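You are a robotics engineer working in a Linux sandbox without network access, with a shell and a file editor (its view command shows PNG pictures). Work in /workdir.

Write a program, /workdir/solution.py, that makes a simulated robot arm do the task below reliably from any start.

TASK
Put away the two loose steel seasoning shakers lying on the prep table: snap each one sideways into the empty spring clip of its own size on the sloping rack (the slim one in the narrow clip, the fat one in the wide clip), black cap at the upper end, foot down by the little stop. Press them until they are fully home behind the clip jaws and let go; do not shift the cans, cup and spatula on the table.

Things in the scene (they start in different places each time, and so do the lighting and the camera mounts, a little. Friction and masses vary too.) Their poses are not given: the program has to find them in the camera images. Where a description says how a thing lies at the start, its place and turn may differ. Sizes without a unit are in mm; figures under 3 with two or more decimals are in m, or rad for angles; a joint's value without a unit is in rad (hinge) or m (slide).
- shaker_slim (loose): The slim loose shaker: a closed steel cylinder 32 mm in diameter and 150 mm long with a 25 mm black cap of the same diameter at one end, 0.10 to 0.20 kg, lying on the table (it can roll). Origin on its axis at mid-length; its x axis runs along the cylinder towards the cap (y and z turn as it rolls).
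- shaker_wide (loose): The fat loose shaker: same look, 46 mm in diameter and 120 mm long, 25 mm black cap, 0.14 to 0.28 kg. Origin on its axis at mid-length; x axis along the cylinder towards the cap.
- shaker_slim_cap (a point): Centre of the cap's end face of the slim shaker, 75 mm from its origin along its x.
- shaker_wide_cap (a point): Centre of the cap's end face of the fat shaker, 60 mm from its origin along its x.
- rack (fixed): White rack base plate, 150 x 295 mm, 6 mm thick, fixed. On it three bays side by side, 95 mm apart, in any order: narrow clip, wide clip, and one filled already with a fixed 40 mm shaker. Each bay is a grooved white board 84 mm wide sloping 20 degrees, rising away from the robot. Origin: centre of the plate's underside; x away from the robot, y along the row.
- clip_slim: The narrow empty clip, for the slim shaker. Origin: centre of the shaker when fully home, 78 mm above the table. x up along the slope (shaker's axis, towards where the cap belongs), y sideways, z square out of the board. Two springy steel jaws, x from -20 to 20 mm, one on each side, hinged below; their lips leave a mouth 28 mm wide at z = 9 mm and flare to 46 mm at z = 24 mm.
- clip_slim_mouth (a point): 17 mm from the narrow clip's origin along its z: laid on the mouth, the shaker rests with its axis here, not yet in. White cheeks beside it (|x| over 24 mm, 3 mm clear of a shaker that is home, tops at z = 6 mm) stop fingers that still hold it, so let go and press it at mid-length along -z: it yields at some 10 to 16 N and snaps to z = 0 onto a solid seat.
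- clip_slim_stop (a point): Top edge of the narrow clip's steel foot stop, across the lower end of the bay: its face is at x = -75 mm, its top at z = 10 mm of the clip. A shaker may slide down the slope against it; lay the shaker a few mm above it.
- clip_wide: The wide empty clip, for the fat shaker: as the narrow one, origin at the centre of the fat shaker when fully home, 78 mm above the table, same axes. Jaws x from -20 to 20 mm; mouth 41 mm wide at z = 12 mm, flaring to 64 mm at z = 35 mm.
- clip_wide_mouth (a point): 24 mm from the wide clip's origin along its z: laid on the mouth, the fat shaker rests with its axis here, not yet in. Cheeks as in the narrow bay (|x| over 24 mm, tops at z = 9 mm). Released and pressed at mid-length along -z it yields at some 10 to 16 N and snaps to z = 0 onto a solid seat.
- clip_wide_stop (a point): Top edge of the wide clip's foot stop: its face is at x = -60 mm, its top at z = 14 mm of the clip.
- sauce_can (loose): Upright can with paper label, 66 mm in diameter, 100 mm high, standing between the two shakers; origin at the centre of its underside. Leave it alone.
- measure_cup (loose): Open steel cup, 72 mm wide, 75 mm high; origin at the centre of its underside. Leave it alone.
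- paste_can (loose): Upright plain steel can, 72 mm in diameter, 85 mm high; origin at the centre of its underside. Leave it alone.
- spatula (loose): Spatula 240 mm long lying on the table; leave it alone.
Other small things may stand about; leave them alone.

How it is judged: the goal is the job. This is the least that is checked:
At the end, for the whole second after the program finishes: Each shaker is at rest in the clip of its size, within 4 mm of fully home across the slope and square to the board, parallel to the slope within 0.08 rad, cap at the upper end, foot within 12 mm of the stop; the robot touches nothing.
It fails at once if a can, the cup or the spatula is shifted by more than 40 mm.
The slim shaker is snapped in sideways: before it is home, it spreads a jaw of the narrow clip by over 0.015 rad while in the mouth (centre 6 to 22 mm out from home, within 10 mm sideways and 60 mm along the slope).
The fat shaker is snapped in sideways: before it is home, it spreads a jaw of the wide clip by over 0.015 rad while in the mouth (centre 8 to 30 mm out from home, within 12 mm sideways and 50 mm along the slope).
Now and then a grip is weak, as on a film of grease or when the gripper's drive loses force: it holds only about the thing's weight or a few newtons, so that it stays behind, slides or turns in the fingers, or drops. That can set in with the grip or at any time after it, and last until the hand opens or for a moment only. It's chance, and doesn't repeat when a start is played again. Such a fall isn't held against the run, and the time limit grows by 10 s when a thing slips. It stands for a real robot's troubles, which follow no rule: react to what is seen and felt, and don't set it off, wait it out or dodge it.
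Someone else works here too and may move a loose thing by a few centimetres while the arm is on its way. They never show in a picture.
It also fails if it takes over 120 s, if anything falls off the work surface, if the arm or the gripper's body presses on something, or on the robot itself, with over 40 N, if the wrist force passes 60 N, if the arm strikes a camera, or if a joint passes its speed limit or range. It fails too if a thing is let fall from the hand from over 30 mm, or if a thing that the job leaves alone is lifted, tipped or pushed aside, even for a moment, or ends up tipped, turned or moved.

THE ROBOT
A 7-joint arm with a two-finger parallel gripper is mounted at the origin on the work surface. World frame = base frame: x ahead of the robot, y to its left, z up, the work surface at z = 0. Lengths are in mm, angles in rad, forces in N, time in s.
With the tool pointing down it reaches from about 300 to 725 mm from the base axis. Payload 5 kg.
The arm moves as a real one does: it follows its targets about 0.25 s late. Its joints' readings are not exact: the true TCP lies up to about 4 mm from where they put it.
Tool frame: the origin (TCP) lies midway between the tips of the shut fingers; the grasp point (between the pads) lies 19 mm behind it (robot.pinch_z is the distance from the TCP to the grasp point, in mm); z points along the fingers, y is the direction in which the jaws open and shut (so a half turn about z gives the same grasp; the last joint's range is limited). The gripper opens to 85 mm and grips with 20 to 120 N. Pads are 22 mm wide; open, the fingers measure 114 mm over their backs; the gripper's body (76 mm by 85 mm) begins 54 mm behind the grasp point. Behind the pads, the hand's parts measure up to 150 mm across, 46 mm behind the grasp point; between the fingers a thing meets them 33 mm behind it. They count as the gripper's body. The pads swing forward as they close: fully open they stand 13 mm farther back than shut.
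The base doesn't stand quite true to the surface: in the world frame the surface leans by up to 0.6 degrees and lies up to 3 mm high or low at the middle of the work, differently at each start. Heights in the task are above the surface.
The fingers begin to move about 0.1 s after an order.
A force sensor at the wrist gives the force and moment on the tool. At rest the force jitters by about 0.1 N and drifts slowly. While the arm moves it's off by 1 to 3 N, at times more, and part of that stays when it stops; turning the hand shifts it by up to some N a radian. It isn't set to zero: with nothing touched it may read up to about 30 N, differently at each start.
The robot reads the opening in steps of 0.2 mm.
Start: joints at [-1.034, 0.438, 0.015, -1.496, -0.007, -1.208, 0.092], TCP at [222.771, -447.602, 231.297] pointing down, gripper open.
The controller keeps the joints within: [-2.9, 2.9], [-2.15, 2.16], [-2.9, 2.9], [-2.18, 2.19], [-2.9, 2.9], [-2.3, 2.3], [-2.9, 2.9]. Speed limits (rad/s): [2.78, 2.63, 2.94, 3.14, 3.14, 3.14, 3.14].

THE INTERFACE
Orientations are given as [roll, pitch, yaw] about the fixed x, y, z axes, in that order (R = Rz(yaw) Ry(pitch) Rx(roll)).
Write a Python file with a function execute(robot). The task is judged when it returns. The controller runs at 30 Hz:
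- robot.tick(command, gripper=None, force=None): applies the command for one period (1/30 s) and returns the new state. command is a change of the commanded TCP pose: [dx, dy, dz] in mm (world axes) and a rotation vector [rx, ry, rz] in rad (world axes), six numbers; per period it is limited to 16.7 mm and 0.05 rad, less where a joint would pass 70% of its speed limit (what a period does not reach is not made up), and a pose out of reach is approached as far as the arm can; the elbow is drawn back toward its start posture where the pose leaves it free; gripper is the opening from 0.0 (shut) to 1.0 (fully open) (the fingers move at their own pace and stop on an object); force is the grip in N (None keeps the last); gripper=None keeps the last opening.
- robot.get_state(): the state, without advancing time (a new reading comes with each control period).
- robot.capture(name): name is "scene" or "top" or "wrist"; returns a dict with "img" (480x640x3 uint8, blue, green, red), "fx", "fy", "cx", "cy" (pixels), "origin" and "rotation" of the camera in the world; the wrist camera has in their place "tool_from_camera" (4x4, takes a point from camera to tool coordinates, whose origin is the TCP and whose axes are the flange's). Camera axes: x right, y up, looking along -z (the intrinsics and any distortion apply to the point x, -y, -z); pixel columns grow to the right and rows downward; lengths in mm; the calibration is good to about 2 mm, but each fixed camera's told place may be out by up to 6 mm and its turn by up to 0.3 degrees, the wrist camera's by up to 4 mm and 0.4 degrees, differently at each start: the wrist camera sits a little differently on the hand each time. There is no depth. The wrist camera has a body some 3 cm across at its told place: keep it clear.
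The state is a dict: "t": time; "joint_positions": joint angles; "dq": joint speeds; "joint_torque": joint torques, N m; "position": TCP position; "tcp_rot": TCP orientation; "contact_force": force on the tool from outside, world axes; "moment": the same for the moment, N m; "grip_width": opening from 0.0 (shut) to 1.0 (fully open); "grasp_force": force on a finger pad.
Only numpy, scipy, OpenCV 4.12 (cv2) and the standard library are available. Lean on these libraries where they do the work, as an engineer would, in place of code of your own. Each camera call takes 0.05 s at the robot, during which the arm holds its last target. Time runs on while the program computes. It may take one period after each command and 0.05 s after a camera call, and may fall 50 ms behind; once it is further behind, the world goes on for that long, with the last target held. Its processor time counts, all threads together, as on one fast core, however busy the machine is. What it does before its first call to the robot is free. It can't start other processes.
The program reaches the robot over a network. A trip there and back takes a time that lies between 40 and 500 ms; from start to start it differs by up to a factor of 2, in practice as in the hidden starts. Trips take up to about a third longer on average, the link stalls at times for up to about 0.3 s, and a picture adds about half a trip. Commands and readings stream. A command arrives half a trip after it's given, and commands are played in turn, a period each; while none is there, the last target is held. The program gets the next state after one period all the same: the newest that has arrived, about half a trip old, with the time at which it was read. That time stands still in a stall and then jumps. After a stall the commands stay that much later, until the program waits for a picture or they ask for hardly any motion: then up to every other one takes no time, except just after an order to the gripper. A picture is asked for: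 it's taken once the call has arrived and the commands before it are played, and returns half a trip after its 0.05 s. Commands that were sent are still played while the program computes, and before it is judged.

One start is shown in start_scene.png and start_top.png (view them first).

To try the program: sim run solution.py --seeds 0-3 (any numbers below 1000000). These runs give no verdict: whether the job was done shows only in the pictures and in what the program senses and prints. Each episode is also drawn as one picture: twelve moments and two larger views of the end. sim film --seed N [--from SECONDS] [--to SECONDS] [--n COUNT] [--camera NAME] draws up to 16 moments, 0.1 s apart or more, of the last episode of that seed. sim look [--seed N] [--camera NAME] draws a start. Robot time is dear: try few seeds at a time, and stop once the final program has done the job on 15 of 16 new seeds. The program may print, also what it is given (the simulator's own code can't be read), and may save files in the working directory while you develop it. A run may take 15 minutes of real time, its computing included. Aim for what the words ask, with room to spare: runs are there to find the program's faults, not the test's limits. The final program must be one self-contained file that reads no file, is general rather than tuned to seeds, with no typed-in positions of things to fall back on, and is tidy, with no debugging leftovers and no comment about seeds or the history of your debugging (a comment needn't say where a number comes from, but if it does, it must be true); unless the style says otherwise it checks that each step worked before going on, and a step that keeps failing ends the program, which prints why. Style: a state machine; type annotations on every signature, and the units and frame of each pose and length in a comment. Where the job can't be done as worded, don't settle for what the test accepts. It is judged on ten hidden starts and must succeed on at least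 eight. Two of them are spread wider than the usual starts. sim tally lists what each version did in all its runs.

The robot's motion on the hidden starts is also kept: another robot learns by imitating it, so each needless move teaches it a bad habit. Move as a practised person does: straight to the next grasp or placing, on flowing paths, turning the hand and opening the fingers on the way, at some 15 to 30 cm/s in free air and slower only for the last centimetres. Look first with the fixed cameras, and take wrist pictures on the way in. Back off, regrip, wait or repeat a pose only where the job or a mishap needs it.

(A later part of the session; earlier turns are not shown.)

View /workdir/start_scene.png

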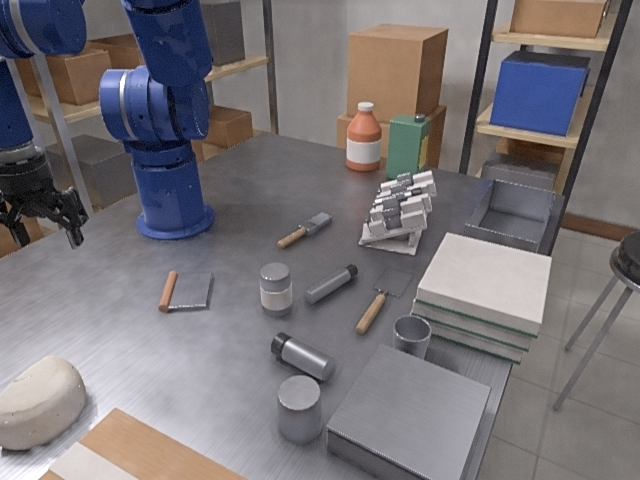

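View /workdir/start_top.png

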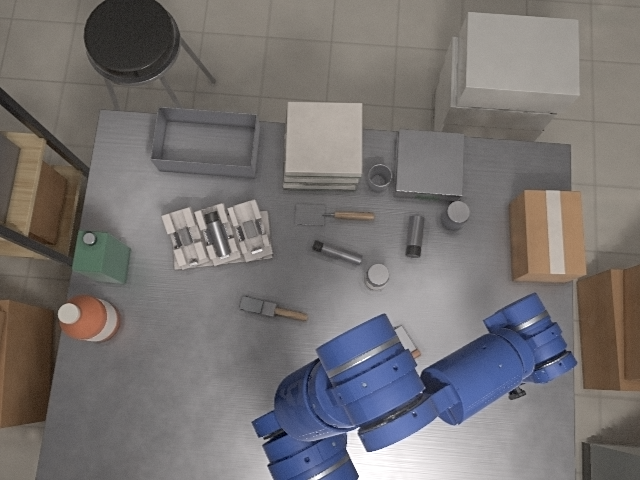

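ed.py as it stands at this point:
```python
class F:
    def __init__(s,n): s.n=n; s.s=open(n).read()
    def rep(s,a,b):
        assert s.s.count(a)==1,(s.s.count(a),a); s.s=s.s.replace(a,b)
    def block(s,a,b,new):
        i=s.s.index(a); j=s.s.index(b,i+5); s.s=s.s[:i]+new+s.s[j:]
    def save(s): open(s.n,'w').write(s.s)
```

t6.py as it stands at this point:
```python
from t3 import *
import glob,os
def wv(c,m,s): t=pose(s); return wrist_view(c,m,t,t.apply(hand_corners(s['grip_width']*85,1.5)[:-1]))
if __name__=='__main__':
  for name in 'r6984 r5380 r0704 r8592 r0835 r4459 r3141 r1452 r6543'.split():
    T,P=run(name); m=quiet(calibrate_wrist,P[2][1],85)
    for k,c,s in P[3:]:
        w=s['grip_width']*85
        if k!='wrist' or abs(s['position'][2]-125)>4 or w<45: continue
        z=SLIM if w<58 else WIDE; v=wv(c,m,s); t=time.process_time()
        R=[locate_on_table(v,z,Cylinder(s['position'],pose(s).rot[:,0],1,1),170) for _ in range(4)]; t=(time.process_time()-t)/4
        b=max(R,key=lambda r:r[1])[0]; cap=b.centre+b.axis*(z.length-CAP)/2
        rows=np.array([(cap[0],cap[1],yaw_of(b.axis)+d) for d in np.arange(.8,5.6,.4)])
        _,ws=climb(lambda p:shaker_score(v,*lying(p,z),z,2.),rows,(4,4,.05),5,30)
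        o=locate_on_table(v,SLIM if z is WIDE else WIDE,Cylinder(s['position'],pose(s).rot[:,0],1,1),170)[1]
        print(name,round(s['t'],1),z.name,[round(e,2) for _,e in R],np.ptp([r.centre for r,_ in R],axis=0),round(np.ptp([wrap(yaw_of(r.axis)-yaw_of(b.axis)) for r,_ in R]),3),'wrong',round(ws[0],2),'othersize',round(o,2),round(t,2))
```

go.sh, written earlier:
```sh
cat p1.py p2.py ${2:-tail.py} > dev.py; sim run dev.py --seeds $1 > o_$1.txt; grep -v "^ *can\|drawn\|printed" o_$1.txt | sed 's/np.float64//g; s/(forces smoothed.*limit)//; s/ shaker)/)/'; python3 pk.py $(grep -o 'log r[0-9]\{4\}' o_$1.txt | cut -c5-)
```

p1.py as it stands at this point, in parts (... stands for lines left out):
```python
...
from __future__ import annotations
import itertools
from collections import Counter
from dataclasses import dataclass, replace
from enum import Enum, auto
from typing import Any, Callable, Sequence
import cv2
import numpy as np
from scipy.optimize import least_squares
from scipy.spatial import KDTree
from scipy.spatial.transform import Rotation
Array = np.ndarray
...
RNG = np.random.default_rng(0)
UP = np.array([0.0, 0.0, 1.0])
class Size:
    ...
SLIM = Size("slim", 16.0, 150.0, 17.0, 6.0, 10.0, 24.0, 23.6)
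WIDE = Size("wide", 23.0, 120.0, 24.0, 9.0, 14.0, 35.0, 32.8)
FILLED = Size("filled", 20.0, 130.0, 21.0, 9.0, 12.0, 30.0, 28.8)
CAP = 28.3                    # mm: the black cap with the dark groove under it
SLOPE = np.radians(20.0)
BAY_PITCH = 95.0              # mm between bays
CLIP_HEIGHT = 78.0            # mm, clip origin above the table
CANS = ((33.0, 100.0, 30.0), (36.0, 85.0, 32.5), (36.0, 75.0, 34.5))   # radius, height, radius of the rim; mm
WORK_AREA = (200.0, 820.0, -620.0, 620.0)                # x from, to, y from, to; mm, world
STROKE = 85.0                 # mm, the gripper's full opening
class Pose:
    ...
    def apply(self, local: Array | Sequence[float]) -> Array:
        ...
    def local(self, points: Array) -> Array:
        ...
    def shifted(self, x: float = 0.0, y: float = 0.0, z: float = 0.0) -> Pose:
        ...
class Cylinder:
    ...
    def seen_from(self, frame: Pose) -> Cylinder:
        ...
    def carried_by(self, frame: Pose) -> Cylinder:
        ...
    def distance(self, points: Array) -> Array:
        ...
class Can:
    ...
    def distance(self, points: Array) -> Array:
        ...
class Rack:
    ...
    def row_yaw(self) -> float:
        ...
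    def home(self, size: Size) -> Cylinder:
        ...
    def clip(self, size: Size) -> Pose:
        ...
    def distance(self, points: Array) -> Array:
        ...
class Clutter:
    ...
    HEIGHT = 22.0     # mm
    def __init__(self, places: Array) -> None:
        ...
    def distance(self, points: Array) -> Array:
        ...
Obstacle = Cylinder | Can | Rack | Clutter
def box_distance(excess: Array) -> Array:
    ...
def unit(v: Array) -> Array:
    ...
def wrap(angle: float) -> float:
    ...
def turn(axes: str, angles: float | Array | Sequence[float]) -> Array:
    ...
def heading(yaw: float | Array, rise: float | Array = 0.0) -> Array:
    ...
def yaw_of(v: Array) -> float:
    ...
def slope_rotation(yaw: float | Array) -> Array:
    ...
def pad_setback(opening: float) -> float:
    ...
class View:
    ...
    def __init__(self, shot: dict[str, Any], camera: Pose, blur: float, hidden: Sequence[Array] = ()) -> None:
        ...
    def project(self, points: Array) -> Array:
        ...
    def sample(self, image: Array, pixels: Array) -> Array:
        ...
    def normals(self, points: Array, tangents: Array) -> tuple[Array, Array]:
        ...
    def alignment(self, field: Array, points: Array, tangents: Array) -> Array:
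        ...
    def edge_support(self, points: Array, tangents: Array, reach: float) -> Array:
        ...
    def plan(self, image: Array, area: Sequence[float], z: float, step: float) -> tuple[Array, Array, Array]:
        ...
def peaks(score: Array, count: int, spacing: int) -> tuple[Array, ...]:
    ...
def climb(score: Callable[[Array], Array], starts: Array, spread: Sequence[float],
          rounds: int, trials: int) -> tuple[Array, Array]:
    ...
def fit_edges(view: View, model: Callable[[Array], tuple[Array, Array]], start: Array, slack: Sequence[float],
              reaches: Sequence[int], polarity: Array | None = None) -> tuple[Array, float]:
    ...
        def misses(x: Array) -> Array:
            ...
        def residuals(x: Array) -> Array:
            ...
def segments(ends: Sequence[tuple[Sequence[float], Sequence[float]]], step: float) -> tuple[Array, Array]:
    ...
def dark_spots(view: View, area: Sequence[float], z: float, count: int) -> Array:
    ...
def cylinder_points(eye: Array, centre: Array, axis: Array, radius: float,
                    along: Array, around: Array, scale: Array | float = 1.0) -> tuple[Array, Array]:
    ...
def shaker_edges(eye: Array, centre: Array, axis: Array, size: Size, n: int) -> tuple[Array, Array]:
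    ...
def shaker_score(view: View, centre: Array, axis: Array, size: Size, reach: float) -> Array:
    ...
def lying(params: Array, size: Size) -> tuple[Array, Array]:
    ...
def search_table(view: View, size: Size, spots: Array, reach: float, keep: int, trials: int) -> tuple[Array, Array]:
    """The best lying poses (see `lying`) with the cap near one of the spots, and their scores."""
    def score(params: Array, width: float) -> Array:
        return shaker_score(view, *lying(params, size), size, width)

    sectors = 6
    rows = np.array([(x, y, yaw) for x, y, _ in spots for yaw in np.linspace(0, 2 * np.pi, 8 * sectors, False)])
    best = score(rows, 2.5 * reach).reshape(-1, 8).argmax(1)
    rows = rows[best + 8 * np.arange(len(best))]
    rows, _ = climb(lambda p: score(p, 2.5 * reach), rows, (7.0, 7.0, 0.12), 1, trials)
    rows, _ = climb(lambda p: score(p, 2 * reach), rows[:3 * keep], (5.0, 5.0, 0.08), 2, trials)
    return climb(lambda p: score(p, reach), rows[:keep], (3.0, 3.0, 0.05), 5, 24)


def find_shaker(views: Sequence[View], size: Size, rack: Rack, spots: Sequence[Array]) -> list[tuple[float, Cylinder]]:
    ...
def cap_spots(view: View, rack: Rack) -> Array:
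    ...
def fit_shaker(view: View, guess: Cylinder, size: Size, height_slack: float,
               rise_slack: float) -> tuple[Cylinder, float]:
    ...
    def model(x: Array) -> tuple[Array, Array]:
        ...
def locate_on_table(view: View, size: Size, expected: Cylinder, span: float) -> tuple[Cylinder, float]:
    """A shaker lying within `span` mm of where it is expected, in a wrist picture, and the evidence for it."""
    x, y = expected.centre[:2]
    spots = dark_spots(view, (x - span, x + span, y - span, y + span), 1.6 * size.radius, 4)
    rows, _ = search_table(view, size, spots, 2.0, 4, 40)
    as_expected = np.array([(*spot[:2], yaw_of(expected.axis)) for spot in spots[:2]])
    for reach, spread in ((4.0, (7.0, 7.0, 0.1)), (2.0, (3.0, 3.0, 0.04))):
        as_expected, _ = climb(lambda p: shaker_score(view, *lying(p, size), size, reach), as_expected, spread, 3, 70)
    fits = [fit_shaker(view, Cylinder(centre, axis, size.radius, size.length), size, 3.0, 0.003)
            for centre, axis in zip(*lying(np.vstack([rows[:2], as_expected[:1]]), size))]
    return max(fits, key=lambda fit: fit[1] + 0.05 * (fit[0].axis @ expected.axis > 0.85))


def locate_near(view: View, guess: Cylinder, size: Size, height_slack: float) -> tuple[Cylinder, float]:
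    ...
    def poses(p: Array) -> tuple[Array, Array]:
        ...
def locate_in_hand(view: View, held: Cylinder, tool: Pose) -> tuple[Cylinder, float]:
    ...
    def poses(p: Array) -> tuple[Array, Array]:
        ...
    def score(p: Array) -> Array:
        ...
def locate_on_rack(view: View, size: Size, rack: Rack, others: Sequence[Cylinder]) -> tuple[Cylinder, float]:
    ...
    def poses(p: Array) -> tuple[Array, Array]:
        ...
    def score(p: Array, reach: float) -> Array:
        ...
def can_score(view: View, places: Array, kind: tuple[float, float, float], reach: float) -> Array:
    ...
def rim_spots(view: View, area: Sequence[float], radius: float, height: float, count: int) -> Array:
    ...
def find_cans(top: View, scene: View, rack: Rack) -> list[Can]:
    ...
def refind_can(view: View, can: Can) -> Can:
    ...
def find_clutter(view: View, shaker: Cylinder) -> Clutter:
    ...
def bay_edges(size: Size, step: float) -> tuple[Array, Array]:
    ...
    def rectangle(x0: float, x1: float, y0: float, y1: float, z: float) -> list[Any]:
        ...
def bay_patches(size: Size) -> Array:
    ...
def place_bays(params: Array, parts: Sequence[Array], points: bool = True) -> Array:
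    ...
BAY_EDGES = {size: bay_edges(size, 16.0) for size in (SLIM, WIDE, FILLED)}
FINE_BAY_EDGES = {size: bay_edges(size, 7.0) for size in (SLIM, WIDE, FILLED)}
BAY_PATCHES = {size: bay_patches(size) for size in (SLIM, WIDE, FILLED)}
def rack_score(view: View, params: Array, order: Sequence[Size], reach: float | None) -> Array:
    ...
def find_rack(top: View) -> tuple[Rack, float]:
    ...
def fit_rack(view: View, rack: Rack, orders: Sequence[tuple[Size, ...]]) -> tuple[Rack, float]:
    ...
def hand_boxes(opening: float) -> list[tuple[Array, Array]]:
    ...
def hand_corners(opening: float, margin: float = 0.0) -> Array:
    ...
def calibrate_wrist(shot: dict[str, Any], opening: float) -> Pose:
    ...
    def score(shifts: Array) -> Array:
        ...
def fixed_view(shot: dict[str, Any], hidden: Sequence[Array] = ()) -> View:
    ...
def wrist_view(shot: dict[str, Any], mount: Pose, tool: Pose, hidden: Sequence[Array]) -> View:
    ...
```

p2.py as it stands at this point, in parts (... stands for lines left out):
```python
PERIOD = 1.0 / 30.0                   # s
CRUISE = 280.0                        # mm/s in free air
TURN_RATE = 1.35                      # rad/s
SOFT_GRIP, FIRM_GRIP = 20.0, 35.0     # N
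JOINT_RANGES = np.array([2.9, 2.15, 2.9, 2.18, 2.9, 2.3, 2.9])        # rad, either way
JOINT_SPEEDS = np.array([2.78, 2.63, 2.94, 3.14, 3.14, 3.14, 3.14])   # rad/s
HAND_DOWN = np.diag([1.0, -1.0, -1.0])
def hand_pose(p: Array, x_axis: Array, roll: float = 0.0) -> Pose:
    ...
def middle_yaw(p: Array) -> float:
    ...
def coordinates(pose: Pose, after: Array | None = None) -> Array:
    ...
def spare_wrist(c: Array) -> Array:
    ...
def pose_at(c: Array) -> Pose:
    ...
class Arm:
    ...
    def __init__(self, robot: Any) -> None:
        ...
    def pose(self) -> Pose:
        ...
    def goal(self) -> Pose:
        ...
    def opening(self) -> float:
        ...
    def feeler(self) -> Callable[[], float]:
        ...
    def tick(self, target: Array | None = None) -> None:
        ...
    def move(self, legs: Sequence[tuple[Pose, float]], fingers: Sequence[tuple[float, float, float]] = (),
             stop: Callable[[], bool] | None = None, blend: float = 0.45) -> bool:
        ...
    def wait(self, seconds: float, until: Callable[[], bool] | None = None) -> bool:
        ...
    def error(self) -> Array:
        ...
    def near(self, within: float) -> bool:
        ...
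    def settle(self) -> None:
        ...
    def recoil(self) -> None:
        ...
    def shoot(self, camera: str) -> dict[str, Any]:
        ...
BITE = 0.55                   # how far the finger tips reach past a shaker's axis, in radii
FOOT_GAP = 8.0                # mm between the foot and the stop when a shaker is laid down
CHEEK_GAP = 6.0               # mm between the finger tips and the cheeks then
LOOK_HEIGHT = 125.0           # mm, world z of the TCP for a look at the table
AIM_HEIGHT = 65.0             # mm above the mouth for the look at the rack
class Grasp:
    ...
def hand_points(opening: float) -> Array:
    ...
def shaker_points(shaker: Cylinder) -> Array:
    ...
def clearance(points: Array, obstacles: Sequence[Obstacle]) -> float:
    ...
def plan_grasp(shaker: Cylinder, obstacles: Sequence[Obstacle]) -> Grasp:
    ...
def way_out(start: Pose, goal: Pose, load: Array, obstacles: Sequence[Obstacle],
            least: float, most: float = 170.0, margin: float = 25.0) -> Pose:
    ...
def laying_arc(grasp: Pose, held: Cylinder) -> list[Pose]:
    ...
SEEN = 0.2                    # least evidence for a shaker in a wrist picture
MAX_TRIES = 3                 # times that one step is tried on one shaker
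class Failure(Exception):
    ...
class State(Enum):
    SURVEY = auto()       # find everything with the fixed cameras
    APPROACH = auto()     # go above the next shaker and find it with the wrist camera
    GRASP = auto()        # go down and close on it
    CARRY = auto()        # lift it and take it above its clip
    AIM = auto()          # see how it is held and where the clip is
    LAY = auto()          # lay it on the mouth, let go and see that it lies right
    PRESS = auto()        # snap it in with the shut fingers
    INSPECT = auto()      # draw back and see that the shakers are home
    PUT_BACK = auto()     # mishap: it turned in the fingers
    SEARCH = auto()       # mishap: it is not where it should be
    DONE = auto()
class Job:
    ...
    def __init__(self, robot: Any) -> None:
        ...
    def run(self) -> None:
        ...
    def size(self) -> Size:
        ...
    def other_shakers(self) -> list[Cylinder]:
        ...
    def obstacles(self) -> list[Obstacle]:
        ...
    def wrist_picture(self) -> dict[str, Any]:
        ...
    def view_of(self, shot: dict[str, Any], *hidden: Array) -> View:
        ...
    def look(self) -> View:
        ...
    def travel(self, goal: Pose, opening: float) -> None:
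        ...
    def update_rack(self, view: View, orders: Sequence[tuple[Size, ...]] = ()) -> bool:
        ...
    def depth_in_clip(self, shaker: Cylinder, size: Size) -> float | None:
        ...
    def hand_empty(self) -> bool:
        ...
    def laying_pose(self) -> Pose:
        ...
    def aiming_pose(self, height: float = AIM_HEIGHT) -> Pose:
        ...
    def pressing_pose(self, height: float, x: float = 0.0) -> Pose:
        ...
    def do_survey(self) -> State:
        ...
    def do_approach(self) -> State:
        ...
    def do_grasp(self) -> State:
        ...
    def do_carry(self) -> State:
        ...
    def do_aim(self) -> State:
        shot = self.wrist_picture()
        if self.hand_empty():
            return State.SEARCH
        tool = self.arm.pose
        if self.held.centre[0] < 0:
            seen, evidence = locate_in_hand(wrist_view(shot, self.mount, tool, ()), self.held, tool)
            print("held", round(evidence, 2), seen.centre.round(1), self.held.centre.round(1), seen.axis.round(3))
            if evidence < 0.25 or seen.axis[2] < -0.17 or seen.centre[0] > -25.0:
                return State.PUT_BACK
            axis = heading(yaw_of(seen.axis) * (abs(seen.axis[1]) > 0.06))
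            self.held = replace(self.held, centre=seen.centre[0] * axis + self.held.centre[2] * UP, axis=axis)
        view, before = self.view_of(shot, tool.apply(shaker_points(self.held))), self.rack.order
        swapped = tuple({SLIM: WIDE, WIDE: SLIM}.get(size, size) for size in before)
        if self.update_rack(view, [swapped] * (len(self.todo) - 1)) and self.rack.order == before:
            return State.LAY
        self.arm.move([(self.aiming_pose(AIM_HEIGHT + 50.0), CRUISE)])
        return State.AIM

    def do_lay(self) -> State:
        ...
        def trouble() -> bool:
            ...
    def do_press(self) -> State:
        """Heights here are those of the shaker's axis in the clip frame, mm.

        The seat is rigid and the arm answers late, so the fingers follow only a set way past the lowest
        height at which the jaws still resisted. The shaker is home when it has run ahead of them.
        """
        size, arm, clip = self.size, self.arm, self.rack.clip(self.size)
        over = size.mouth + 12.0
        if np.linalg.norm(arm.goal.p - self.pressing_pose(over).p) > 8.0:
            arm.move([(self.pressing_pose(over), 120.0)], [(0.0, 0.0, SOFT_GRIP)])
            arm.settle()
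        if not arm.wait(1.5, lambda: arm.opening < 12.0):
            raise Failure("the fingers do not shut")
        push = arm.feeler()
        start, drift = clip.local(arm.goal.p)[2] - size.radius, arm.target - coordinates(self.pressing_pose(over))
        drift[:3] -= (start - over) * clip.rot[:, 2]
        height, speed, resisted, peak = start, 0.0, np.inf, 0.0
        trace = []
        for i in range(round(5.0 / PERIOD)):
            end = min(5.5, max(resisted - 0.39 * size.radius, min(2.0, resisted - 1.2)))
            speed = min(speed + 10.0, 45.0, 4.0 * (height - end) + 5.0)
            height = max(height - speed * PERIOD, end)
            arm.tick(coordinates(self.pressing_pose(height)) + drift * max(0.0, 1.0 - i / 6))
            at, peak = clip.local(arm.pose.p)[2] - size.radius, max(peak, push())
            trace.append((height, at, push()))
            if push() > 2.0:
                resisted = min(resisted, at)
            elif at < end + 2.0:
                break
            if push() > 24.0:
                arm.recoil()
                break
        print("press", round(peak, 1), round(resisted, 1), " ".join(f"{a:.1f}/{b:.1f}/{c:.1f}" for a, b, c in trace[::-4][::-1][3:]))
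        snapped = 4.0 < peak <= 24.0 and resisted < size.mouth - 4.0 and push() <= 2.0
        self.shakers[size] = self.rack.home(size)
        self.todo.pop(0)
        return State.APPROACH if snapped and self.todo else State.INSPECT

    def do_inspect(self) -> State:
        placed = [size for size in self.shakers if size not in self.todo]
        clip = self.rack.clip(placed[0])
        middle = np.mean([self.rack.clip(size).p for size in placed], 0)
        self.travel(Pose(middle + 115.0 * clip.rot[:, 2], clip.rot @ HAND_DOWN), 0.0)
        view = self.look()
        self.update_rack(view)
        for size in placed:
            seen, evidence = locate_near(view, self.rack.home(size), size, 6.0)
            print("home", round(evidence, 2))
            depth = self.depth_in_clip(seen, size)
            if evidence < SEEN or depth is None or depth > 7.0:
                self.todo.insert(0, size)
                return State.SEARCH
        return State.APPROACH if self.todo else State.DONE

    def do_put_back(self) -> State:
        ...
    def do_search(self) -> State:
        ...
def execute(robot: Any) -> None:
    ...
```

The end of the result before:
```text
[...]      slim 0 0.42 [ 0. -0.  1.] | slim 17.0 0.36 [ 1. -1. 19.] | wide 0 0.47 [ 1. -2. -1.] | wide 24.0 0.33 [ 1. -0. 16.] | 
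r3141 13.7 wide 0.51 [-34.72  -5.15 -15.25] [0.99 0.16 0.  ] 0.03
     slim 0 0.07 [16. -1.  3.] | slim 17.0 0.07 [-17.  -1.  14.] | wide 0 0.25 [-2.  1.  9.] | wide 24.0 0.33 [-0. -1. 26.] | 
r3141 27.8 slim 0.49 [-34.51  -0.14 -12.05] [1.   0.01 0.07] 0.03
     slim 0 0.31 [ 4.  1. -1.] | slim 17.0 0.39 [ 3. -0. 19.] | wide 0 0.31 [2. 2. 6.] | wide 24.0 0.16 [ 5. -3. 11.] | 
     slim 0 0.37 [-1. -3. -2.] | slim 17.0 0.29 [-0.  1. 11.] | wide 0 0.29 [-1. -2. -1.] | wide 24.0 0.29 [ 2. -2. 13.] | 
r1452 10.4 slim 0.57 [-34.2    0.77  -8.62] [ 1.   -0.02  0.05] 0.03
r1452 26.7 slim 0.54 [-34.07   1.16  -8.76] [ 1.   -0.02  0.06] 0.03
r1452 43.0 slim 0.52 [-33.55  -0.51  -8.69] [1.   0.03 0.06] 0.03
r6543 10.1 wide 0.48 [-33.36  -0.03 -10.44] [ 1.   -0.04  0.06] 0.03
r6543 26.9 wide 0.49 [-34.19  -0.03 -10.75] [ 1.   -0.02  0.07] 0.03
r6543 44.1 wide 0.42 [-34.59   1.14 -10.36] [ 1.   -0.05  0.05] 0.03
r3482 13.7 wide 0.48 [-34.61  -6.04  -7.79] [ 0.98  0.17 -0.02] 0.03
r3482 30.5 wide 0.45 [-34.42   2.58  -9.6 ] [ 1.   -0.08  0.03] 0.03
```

```bash
cd /workdir; python3 - <<'E'
from ed import F
a=F('p1.py'); b=F('p2.py')
a.rep("rows[:keep], (3.0, 3.0, 0.05), 5, 24)","rows[:keep], (4.0, 4.0, 0.05), 6, 3 * trials // 2)")
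a.rep("(2.0, (3.0, 3.0, 0.04))):","(2.0, (5.0, 5.0, 0.04)), (2.0, (2.0, 2.0, 0.03))):")
a.save()
b.rep("abs(seen.axis[1]) > 0.06","abs(seen.axis[1]) > 0.1")
b.rep('''        snapped = 4.0 < peak <= 24.0 and resisted < size.mouth - 4.0 and push() <= 2.0
''','''        if at > 8.5:
            return State.SEARCH
''')
b.rep("State.APPROACH if snapped and self.todo","State.APPROACH if self.todo and peak > 4.0")
b.rep("depth is None or depth > 7.0","depth is None or depth > size.mouth - 5.0")
b.save()
E
sed -i 's/range(4)\]/range(8)]/; s/'"'"'r6984 r5380.*r6543'"'"'/"r1452 r0704 r4459"/' t6.py; OMP_NUM_THREADS=1 python3 t6.py | sed 's/np.float64//g'; bash go.sh 9-14 | cut -c1-160 | grep -v "^ *rack\|^ *\[(\|^ *wrist"
```

```text
r1452 4.2 slim [0.31, 0.31, 0.31, 0.31, 0.31, 0.31, 0.31, 0.31] [0.02 0.02 0.07] 0.001 wrong 0.21 othersize 0.14 0.32
r1452 20.5 slim [0.27, 0.27, 0.27, 0.28, 0.27, 0.27, 0.28, 0.27] [0.02 0.01 0.1 ] 0.001 wrong 0.2 othersize 0.17 0.31
r1452 36.7 slim [0.27, 0.27, 0.27, 0.28, 0.28, 0.26, 0.27, 0.27] [2.85 0.4  0.12] 0.044 wrong 0.21 othersize 0.19 0.36
r1452 52.9 slim [0.3, 0.3, 0.3, 0.3, 0.3, 0.3, 0.3, 0.3] [0.02 0.01 0.08] 0.0 wrong 0.2 othersize 0.18 0.29
r0704 5.5 wide [0.39, 0.39, 0.39, 0.39, 0.39, 0.39, 0.39, 0.39] [0.02 0.01 0.11] 0.001 wrong 0.22 othersize 0.27 0.26
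r0704 24.7 wide [0.39, 0.39, 0.39, 0.39, 0.39, 0.39, 0.39, 0.39] [0.04 0.01 0.1 ] 0.001 wrong 0.23 othersize 0.3 0.25
r0704 40.4 slim [0.4, 0.4, 0.4, 0.4, 0.4, 0.4, 0.4, 0.4] [0.06 0.05 0.16] 0.001 wrong 0.23 othersize 0.27 0.3
r4459 5.2 slim [0.41, 0.41, 0.3, 0.3, 0.41, 0.41, 0.41, 0.41] [5.9  3.18 0.39] 0.086 wrong 0.21 othersize 0.28 0.3
r4459 19.5 wide [0.5, 0.5, 0.5, 0.5, 0.5, 0.5, 0.5, 0.5] [0.02 0.01 0.02] 0.0 wrong 0.2 othersize 0.3 0.27
seed 9: ran (33.99 s, 1.83 s of it while the program computed)
  peaks : {'wrist_N': 22.0, 'joint_speed': 0.49}; upsets: ['shaker_slim was moved 22 mm at 3.2 s']
    log r5080
      0.0 s  survey
      1.1 s  approach (slim)
    seen 0.34 [ 511.1 -308.9   13.3] [-20.3 -22.7  -2.7] -0.03 [-0.39  0.8  -0.06 -1.21  0.05 -1.13  2.14]
      4.4 s  grasp (slim)
    grasp [-32.   -0.   -9.5] [ 483.25 -324.76    3.8    -2.62   -0.      0.  ] 50.0 60
      6.2 s  carry (slim)
     10.1 s  aim (slim)
    held 0.48 [-35.7   0.4 -11.1] [-32.   -0.   -9.5] [ 0.999 -0.023  0.043]
     11.1 s  lay (slim)
    lay -0.4 [-0.5 -1.   3.2 -0.  -0.   0. ]
    laid 0.32
    in clip [ 5.5  0.1 17.7] [ 1.    -0.001 -0.027]
     14.7 s  press (slim)
    press 10.9 7.7 11.4/30.0/0.1 8.3/24.9/0.3 6.5/19.5/0.1 5.5/14.2/10.9 5.3/10.7/6.7 4.0/8.4/3.7 2.6/6.6/1.2 2.0/6.0/0.4 2.0/5.2/0.2 2.0/3.9/0.1
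     16.6 s  approach (wide)
    seen 0.45 [579.2 -15.3  20.3] [-0.7 -7.  -2.7] 0.01 [ 0.14  0.78 -0.15 -1.28  0.12 -1.1   0.99]
     20.0 s  grasp (wide)
    grasp [-32.   -0.  -15.1] [596.33 -42.3    5.14  -1.    -0.     0.  ] 64.0 28
     21.9 s  carry (wide)
     24.2 s  aim (wide)
    held 0.35 [-33.6  -0.6 -16.1] [-32.   -0.  -15.1] [0.999 0.014 0.03 ]
     25.2 s  lay (wide)
    lay 0.6 [-0.1 -1.9  3.4  0.  -0.  -0. ]
    laid 0.29
    in clip [ 4.4 -1.  27.3] [ 1.     0.004 -0.019]
     28.8 s  press (wide)
    press 12.0 13.4 17.3/34.9/0.2 11.8/34.2/0.5 8.5/27.9/0.4 6.7/22.1/11.9 5.6/15.8/5.8 5.2/11.4/1.2 4.5/8.8/0.3 4.5/7.1/0.1 4.5/6.4/0.2
     30.4 s  inspect
    home 0.33
    in clip [-0.1  0.  -1.9] [ 1.    -0.003 -0.007]
    home 0.33
    in clip [-0.3 -0.3  5.8] [ 0.997  0.06  -0.044]
    Both shakers are home.
seed 10: ran (33.33 s, 1.84 s of it while the program computed)
  peaks : {'wrist_N': 12.85, 'joint_speed': 0.36}
    log r5049
      0.0 s  survey
      1.2 s  approach (wide)
    seen 0.33 [ 557.1 -394.8   20.6] [-1.9 -5.6 -2.4] 0.0 [-0.73  0.89  0.42 -1.   -0.33 -1.31 -1.02]
    recan [ 676.48905793 -414.54011371] [-1.01281191 -2.81072172] 0.21
      4.7 s  grasp (wide)
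    grasp [-32.   -0.  -14.8] [ 5.8467e+02 -3.7828e+02  6.2900e+00  6.5000e-01  0.0000e+00 -2.4000e-01] 58.0 15
      6.7 s  carry (wide)
      9.6 s  aim (wide)
    held 0.46 [-30.7   1.3 -16.5] [-32.   -0.  -14.8] [ 0.998 -0.026  0.056]
     10.8 s  lay (wide)
    lay 0.2 [-0.5 -1.3  2.8 -0.  -0.   0. ]
    laid 0.25
    in clip [ 4.  -1.1 25.5] [ 1.     0.009 -0.022]
     14.6 s  press (wide)
    press 10.3 13.3 13.3/35.1/0.0 9.4/32.7/0.3 7.1/25.2/0.4 5.9/19.4/8.5 5.5/14.8/4.2 4.7/10.5/0.5 4.4/7.9/0.2 4.4/6.8/0.2 4.4/6.3/0.2
     16.4 s  approach (slim)
    seen 0.41 [447.3 -92.7  15.9] [-2.7 -6.3 -0.1] 0.01 [ 0.11  0.59 -0.3  -1.68  0.21 -0.91  0.49]
    recan [ 523.34670379 -207.68713246] [-22.44348022  50.23673251] 0.09
     19.3 s  grasp (slim)
    grasp [-32.    0.   -9.5] [ 470.52 -114.72    6.31   -0.76    0.     -0.  ] 50.0 28
     21.2 s  carry (slim)
     23.4 s  aim (slim)
    held 0.5 [-33.3   0.2 -16.6] [-32.    0.   -9.5] [ 0.978 -0.01   0.208]
     24.4 s  lay (slim)
    lay -0.1 [-0.9 -0.9  3.3 -0.  -0.   0. ]
    laid 0.32
    in clip [ 8.5 -0.5 18.6] [ 1.     0.012 -0.018]
     28.0 s  press (slim)
    press 9.9 9.3 9.8/29.0/-0.0 7.4/25.3/0.1 6.0/19.3/0.1 5.5/13.5/7.3 5.2/10.0/3.6 3.8/7.7/0.4 3.1/6.4/0.1 3.1/5.8/0.1 3.1/5.0/0.1
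     29.7 s  inspect
    home 0.38
    in clip [-0.  -2.7 -4.3] [0.999 0.027 0.026]
    home 0.31
    in clip [ 1.8  1.4 10.4] [1.    0.01  0.017]
    Both shakers are home.
seed 11: ran (36.59 s, 1.8 s of it while the program computed)
  peaks : {'wrist_N': 19.76, 'joint_speed': 0.46}
    log r3720
      0.0 s  survey
      1.0 s  approach (slim)
    seen 0.38 [ 430.2 -448.3   14.4] [ 3.6  6.2 -1.6] 0.11 [-0.7   0.86 -0.11 -1.1   0.09 -1.19  2.63]
    recan [ 365.56538539 -323.74894564] [ 1.03455661 -0.3279294 ] 0.16
      5.3 s  grasp (slim)
    grasp [-32.   -0.   -9.5] [ 398.79 -442.44    4.8    -3.33    0.      0.  ] 50.0 23
      7.1 s  carry (slim)
     11.1 s  aim (slim)
    held 0.48 [-32.4   0.7 -11.2] [-32.   -0.   -9.5] [ 0.999 -0.018  0.051]
     12.2 s  lay (slim)
    lay -0.5 [-1.1 -0.8  2.9 -0.  -0.  -0. ]
    laid 0.41
    in clip [ 5.7  0.4 16.8] [ 0.999  0.016 -0.034]
     15.8 s  press (slim)
    press 10.6 7.6 11.9/28.1/0.1 8.5/26.3/0.1 6.7/20.1/-0.0 5.6/15.3/10.6 5.5/11.4/7.3 4.2/8.9/3.9 2.8/6.8/1.1 2.0/6.1/0.0 2.0/5.4/-0.2 2.0/4.0/-0.1
     17.7 s  approach (wide)
    seen 0.36 [ 468.7 -100.1   19.7] [ 2.6  1.3 -3.3] 0.01 [ 0.14  0.67 -0.42 -1.58  0.32 -0.96  2.32]
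     21.9 s  grasp (wide)
    grasp [-32.   -0.  -15.1] [ 439.96 -114.21    4.58   -2.68    0.      0.  ] 64.0 60
     23.7 s  carry (wide)
     26.9 s  aim (wide)
    held 0.41 [-36.1  -1.2 -17.1] [-32.   -0.  -15.1] [0.998 0.023 0.055]
     27.8 s  lay (wide)
    lay 0.0 [-0.9 -0.8  3.3  0.  -0.  -0. ]
    laid 0.37
    in clip [ 6.1 -0.5 26.2] [ 0.999  0.005 -0.033]
     31.4 s  press (wide)
    press 12.3 12.4 13.9/32.7/0.4 9.7/28.5/0.6 7.3/22.8/11.4 6.0/17.3/7.3 5.1/12.4/2.0 3.8/9.0/0.0 3.4/7.4/0.2 3.4/6.5/0.2 3.4/5.2/0.4
     33.1 s  inspect
    home 0.49
    in clip [-0.1 -1.7 -2.6] [0.999 0.036 0.   ]
    home 0.35
    in clip [1.5 0.6 5.7] [1.    0.008 0.016]
    Both shakers are home.
seed 12: ran (35.83 s, 1.91 s of it while the program computed)
  peaks : {'wrist_N': 10.35, 'joint_speed': 0.53}
    log r0274
      0.0 s  survey
      1.3 s  approach (wide)
    seen 0.39 [ 495.5 -270.3   23.6] [-2.8 -5.3  0.6] 0.01 [-0.49  0.66  0.13 -1.45 -0.09 -1.04  0.47]
    recan [ 573.57614997 -178.57937356] [-11.80278574 -23.54519542] 0.14
      4.9 s  grasp (wide)
    grasp [-32.    0.  -15.1] [ 517.77 -293.23    8.45   -0.8    -0.      0.  ] 64.0 25
      6.9 s  carry (wide)
     10.7 s  aim (wide)
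    held 0.49 [-32.3   1.7 -16.3] [-32.    0.  -15.1] [ 0.999 -0.031  0.036]
     11.7 s  lay (wide)
    lay 0.1 [ 0.9 -2.2  2.1 -0.  -0.   0. ]
    laid 0.28
    in clip [ 4.   1.6 20.5] [ 1.    -0.003 -0.002]
     15.6 s  press (wide)
    press 12.4 9.1 13.8/36.1/0.2 9.6/33.2/0.2 7.3/26.3/0.1 6.0/19.9/11.6 5.5/16.5/9.7 4.8/10.6/3.6 3.0/8.6/1.4 2.0/6.8/0.1 2.0/6.2/0.3 2.0/5.3/0.3 2.0/3.8/0.3
     17.7 s  approach (slim)
    seen 0.39 [566.3  37.2  15.3] [-3.3 -3.5 -0.7] 0.01 [-0.03  0.64  0.27 -1.48 -0.19 -1.05 -1.71]
     21.0 s  grasp (slim)
    grasp [-32.    0.   -9.5] [552.47  66.05   5.79   2.02   0.     0.  ] 50.0 51
     22.9 s  carry (slim)
     25.1 s  aim (slim)
    held 0.55 [-33.    0.6 -15.7] [-32.    0.   -9.5] [ 0.983 -0.031  0.183]
     26.1 s  lay (slim)
    lay 0.0 [-0.9 -0.9  3.4 -0.  -0.  -0. ]
    laid 0.36
    in clip [10.8  1.  16.5] [ 1.    -0.017  0.002]
     29.8 s  press (slim)
    press 11.3 9.0 10.4/28.0/0.1 7.7/28.0/0.2 6.2/24.1/0.4 5.5/17.8/-0.4 5.5/12.5/6.5 4.9/9.5/3.2 3.5/7.6/0.5 2.7/6.2/0.4 2.7/5.9/0.4 2.7/5.5/0.4 2.7/4.5/0.3
     31.8 s  inspect
    home 0.46
    in clip [ 0.9  2.1 -0.7] [1.    0.001 0.025]
    home 0.46
    in clip [-0.5  2.5 -2.2] [ 1.     0.01  -0.016]
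    Both shakers are home.
seed 13: ran (34.82 s, 1.7 s of it while the program computed)
  peaks : {'wrist_N': 13.49, 'joint_speed': 0.4}; upsets: ['shaker_slim was moved 32 mm at 2.7 s']
    log r3751
      0.0 s  survey
      1.0 s  approach (slim)
    seen 0.34 [ 396.9 -363.6   15.1] [-17.1 -28.4  -0.9] 0.06 [-0.85  0.55  0.36 -1.65 -0.23 -0.98 -2.14]
      5.1 s  grasp (slim)
    grasp [-32.    0.   -9.5] [ 389.91 -332.37    5.59    1.79    0.      0.  ] 50.0 60
      6.9 s  carry (slim)
     10.3 s  aim (slim)
    held 0.58 [-34.1  -0.5 -17.1] [-32.    0.   -9.5] [ 0.976 -0.007  0.218]
     11.5 s  lay (slim)
    lay 0.2 [-1.1 -0.6  3.1 -0.  -0.   0. ]
    laid 0.35
    in clip [ 8.4 -0.2 16.3] [ 1.     0.006 -0.005]
     15.1 s  press (slim)
    press 10.2 9.6 12.2/29.1/-0.0 8.7/28.9/0.5 6.8/25.1/0.3 5.7/18.5/0.1 5.5/12.2/6.1 4.7/9.6/2.8 3.6/7.5/0.2 3.4/6.2/0.0 3.4/5.2/0.3
     16.8 s  approach (wide)
    seen 0.39 [ 447.6 -168.3   22.8] [-6.7 -3.  -0.2] -0.0 [-0.1   0.62 -0.24 -1.61  0.17 -0.94  0.27]
    recan [464.97998577 -58.53144458] [-8.60651479 -2.12520119] 0.16
     20.0 s  grasp (wide)
    grasp [-32.   -0.  -15.1] [ 472.61 -188.29    7.68   -0.68   -0.     -0.  ] 64.0 36
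     21.8 s  carry (wide)
     24.7 s  aim (wide)
    held 0.32 [-31.1   1.2 -13.7] [-32.   -0.  -15.1] [ 0.998 -0.048 -0.046]
     26.0 s  lay (wide)
    lay 3.1 [-0.8 -1.   3.2 -0.  -0.   0. ]
    laid 0.31
    in clip [ 5.4 -0.2 25.4] [ 1.     0.002 -0.019]
     29.7 s  press (wide)
    press 9.4 13.5 19.1/36.7/0.2 13.2/35.8/0.4 9.3/30.1/-0.0 7.1/22.8/9.4 5.9/16.6/6.4 4.9/11.4/0.8 4.5/9.2/0.4 4.5/7.3/0.4 4.5/6.3/0.4
     31.3 s  inspect
    home 0.29
    in clip [-0.2 -2.   1. ] [ 0.999  0.027 -0.017]
    home 0.25
    in clip [-0.2  1.  -3.2] [ 1.    -0.012  0.005]
    Both shakers are home.
seed 14: ran (36.83 s, 1.68 s of it while the program computed)
  peaks : {'wrist_N': 14.24, 'joint_speed': 0.42}
    log r2632
      0.0 s  survey
      1.4 s  approach (wide)
    seen 0.47 [ 507.5 -439.6   21.1] [-3.3 -8.8 -1.9] 0.01 [-0.67  0.92  0.07 -0.93 -0.06 -1.28  1.61]
      4.9 s  grasp (wide)
    grasp [-32.    0.  -15.1] [ 488.59 -465.42    6.02   -2.2    -0.      0.  ] 64.0 60
      6.8 s  carry (wide)
     10.8 s  aim (wide)
    held 0.38 [-35.   -0.8 -16.5] [-32.    0.  -15.1] [0.999 0.014 0.039]
     12.1 s  lay (wide)
    lay -0.0 [-0.7 -1.1  3.4  0.  -0.  -0. ]
    laid 0.25
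    in clip [ 2.2  0.6 24.7] [ 1.     0.    -0.017]
     16.0 s  press (wide)
    press 9.2 13.3 14.3/36.4/-0.0 9.9/33.6/0.5 7.5/29.3/0.3 6.1/24.0/0.2 5.5/17.0/6.2 5.5/13.3/2.3 4.4/9.0/0.1 4.3/7.5/-0.0 4.3/6.7/-0.0 4.3/6.2/0.2
     17.9 s  approach (slim)
    seen 0.42 [504.7 -20.1  14.1] [12.5 -6.8 -1.9] -0.12 [ 0.26  0.65 -0.31 -1.56  0.22 -0.96  1.22]
     21.6 s  grasp (slim)
    grasp [-32.   -0.   -9.5] [508.13 -51.9    4.53  -1.46  -0.    -0.  ] 50.0 42
     23.5 s  carry (slim)
     26.2 s  aim (slim)
    held 0.51 [-34.5  -0.1 -10.3] [-32.   -0.   -9.5] [ 1.    -0.009  0.023]
     27.2 s  lay (slim)
    lay -0.1 [-0.4 -1.5  3.2  0.  -0.  -0. ]
    laid 0.28
    in clip [ 3.   1.4 16.3] [ 1.    -0.012 -0.012]
     31.1 s  press (slim)
    press 9.6 9.5 10.6/27.8/0.0 7.8/27.2/-0.2 6.3/23.2/-0.1 5.5/17.9/0.2 5.5/13.6/7.0 5.0/10.3/2.9 3.8/7.7/0.0 3.3/6.7/-0.2 3.3/6.4/-0.1 3.3/5.9/-0.2 3.3/5.1/-0
     33.0 s  inspect
    home 0.3
    in clip [-0.   3.8 -3.7] [1.    0.002 0.01 ]
    home 0.3
    in clip [-0.3 -2.1 -1. ] [1.    0.017 0.008]
    Both shakers are home.
6 run
r5080 [(6.8, 25), (15.8, 10), (22.5, 20), (29.7, 11)]
r5049 [(15.7, 10), (21.8, 21), (29.0, 9)]
r3720 [(7.7, 25), (16.9, 10), (32.3, 12)]
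r0274 [(7.5, 12), (16.7, 12), (30.9, 11)]
r3751 [(16.1, 10), (22.6, 21), (30.6, 9)]
r2632 [(7.4, 19), (17.1, 9), (24.2, 9), (32.1, 9)]
```

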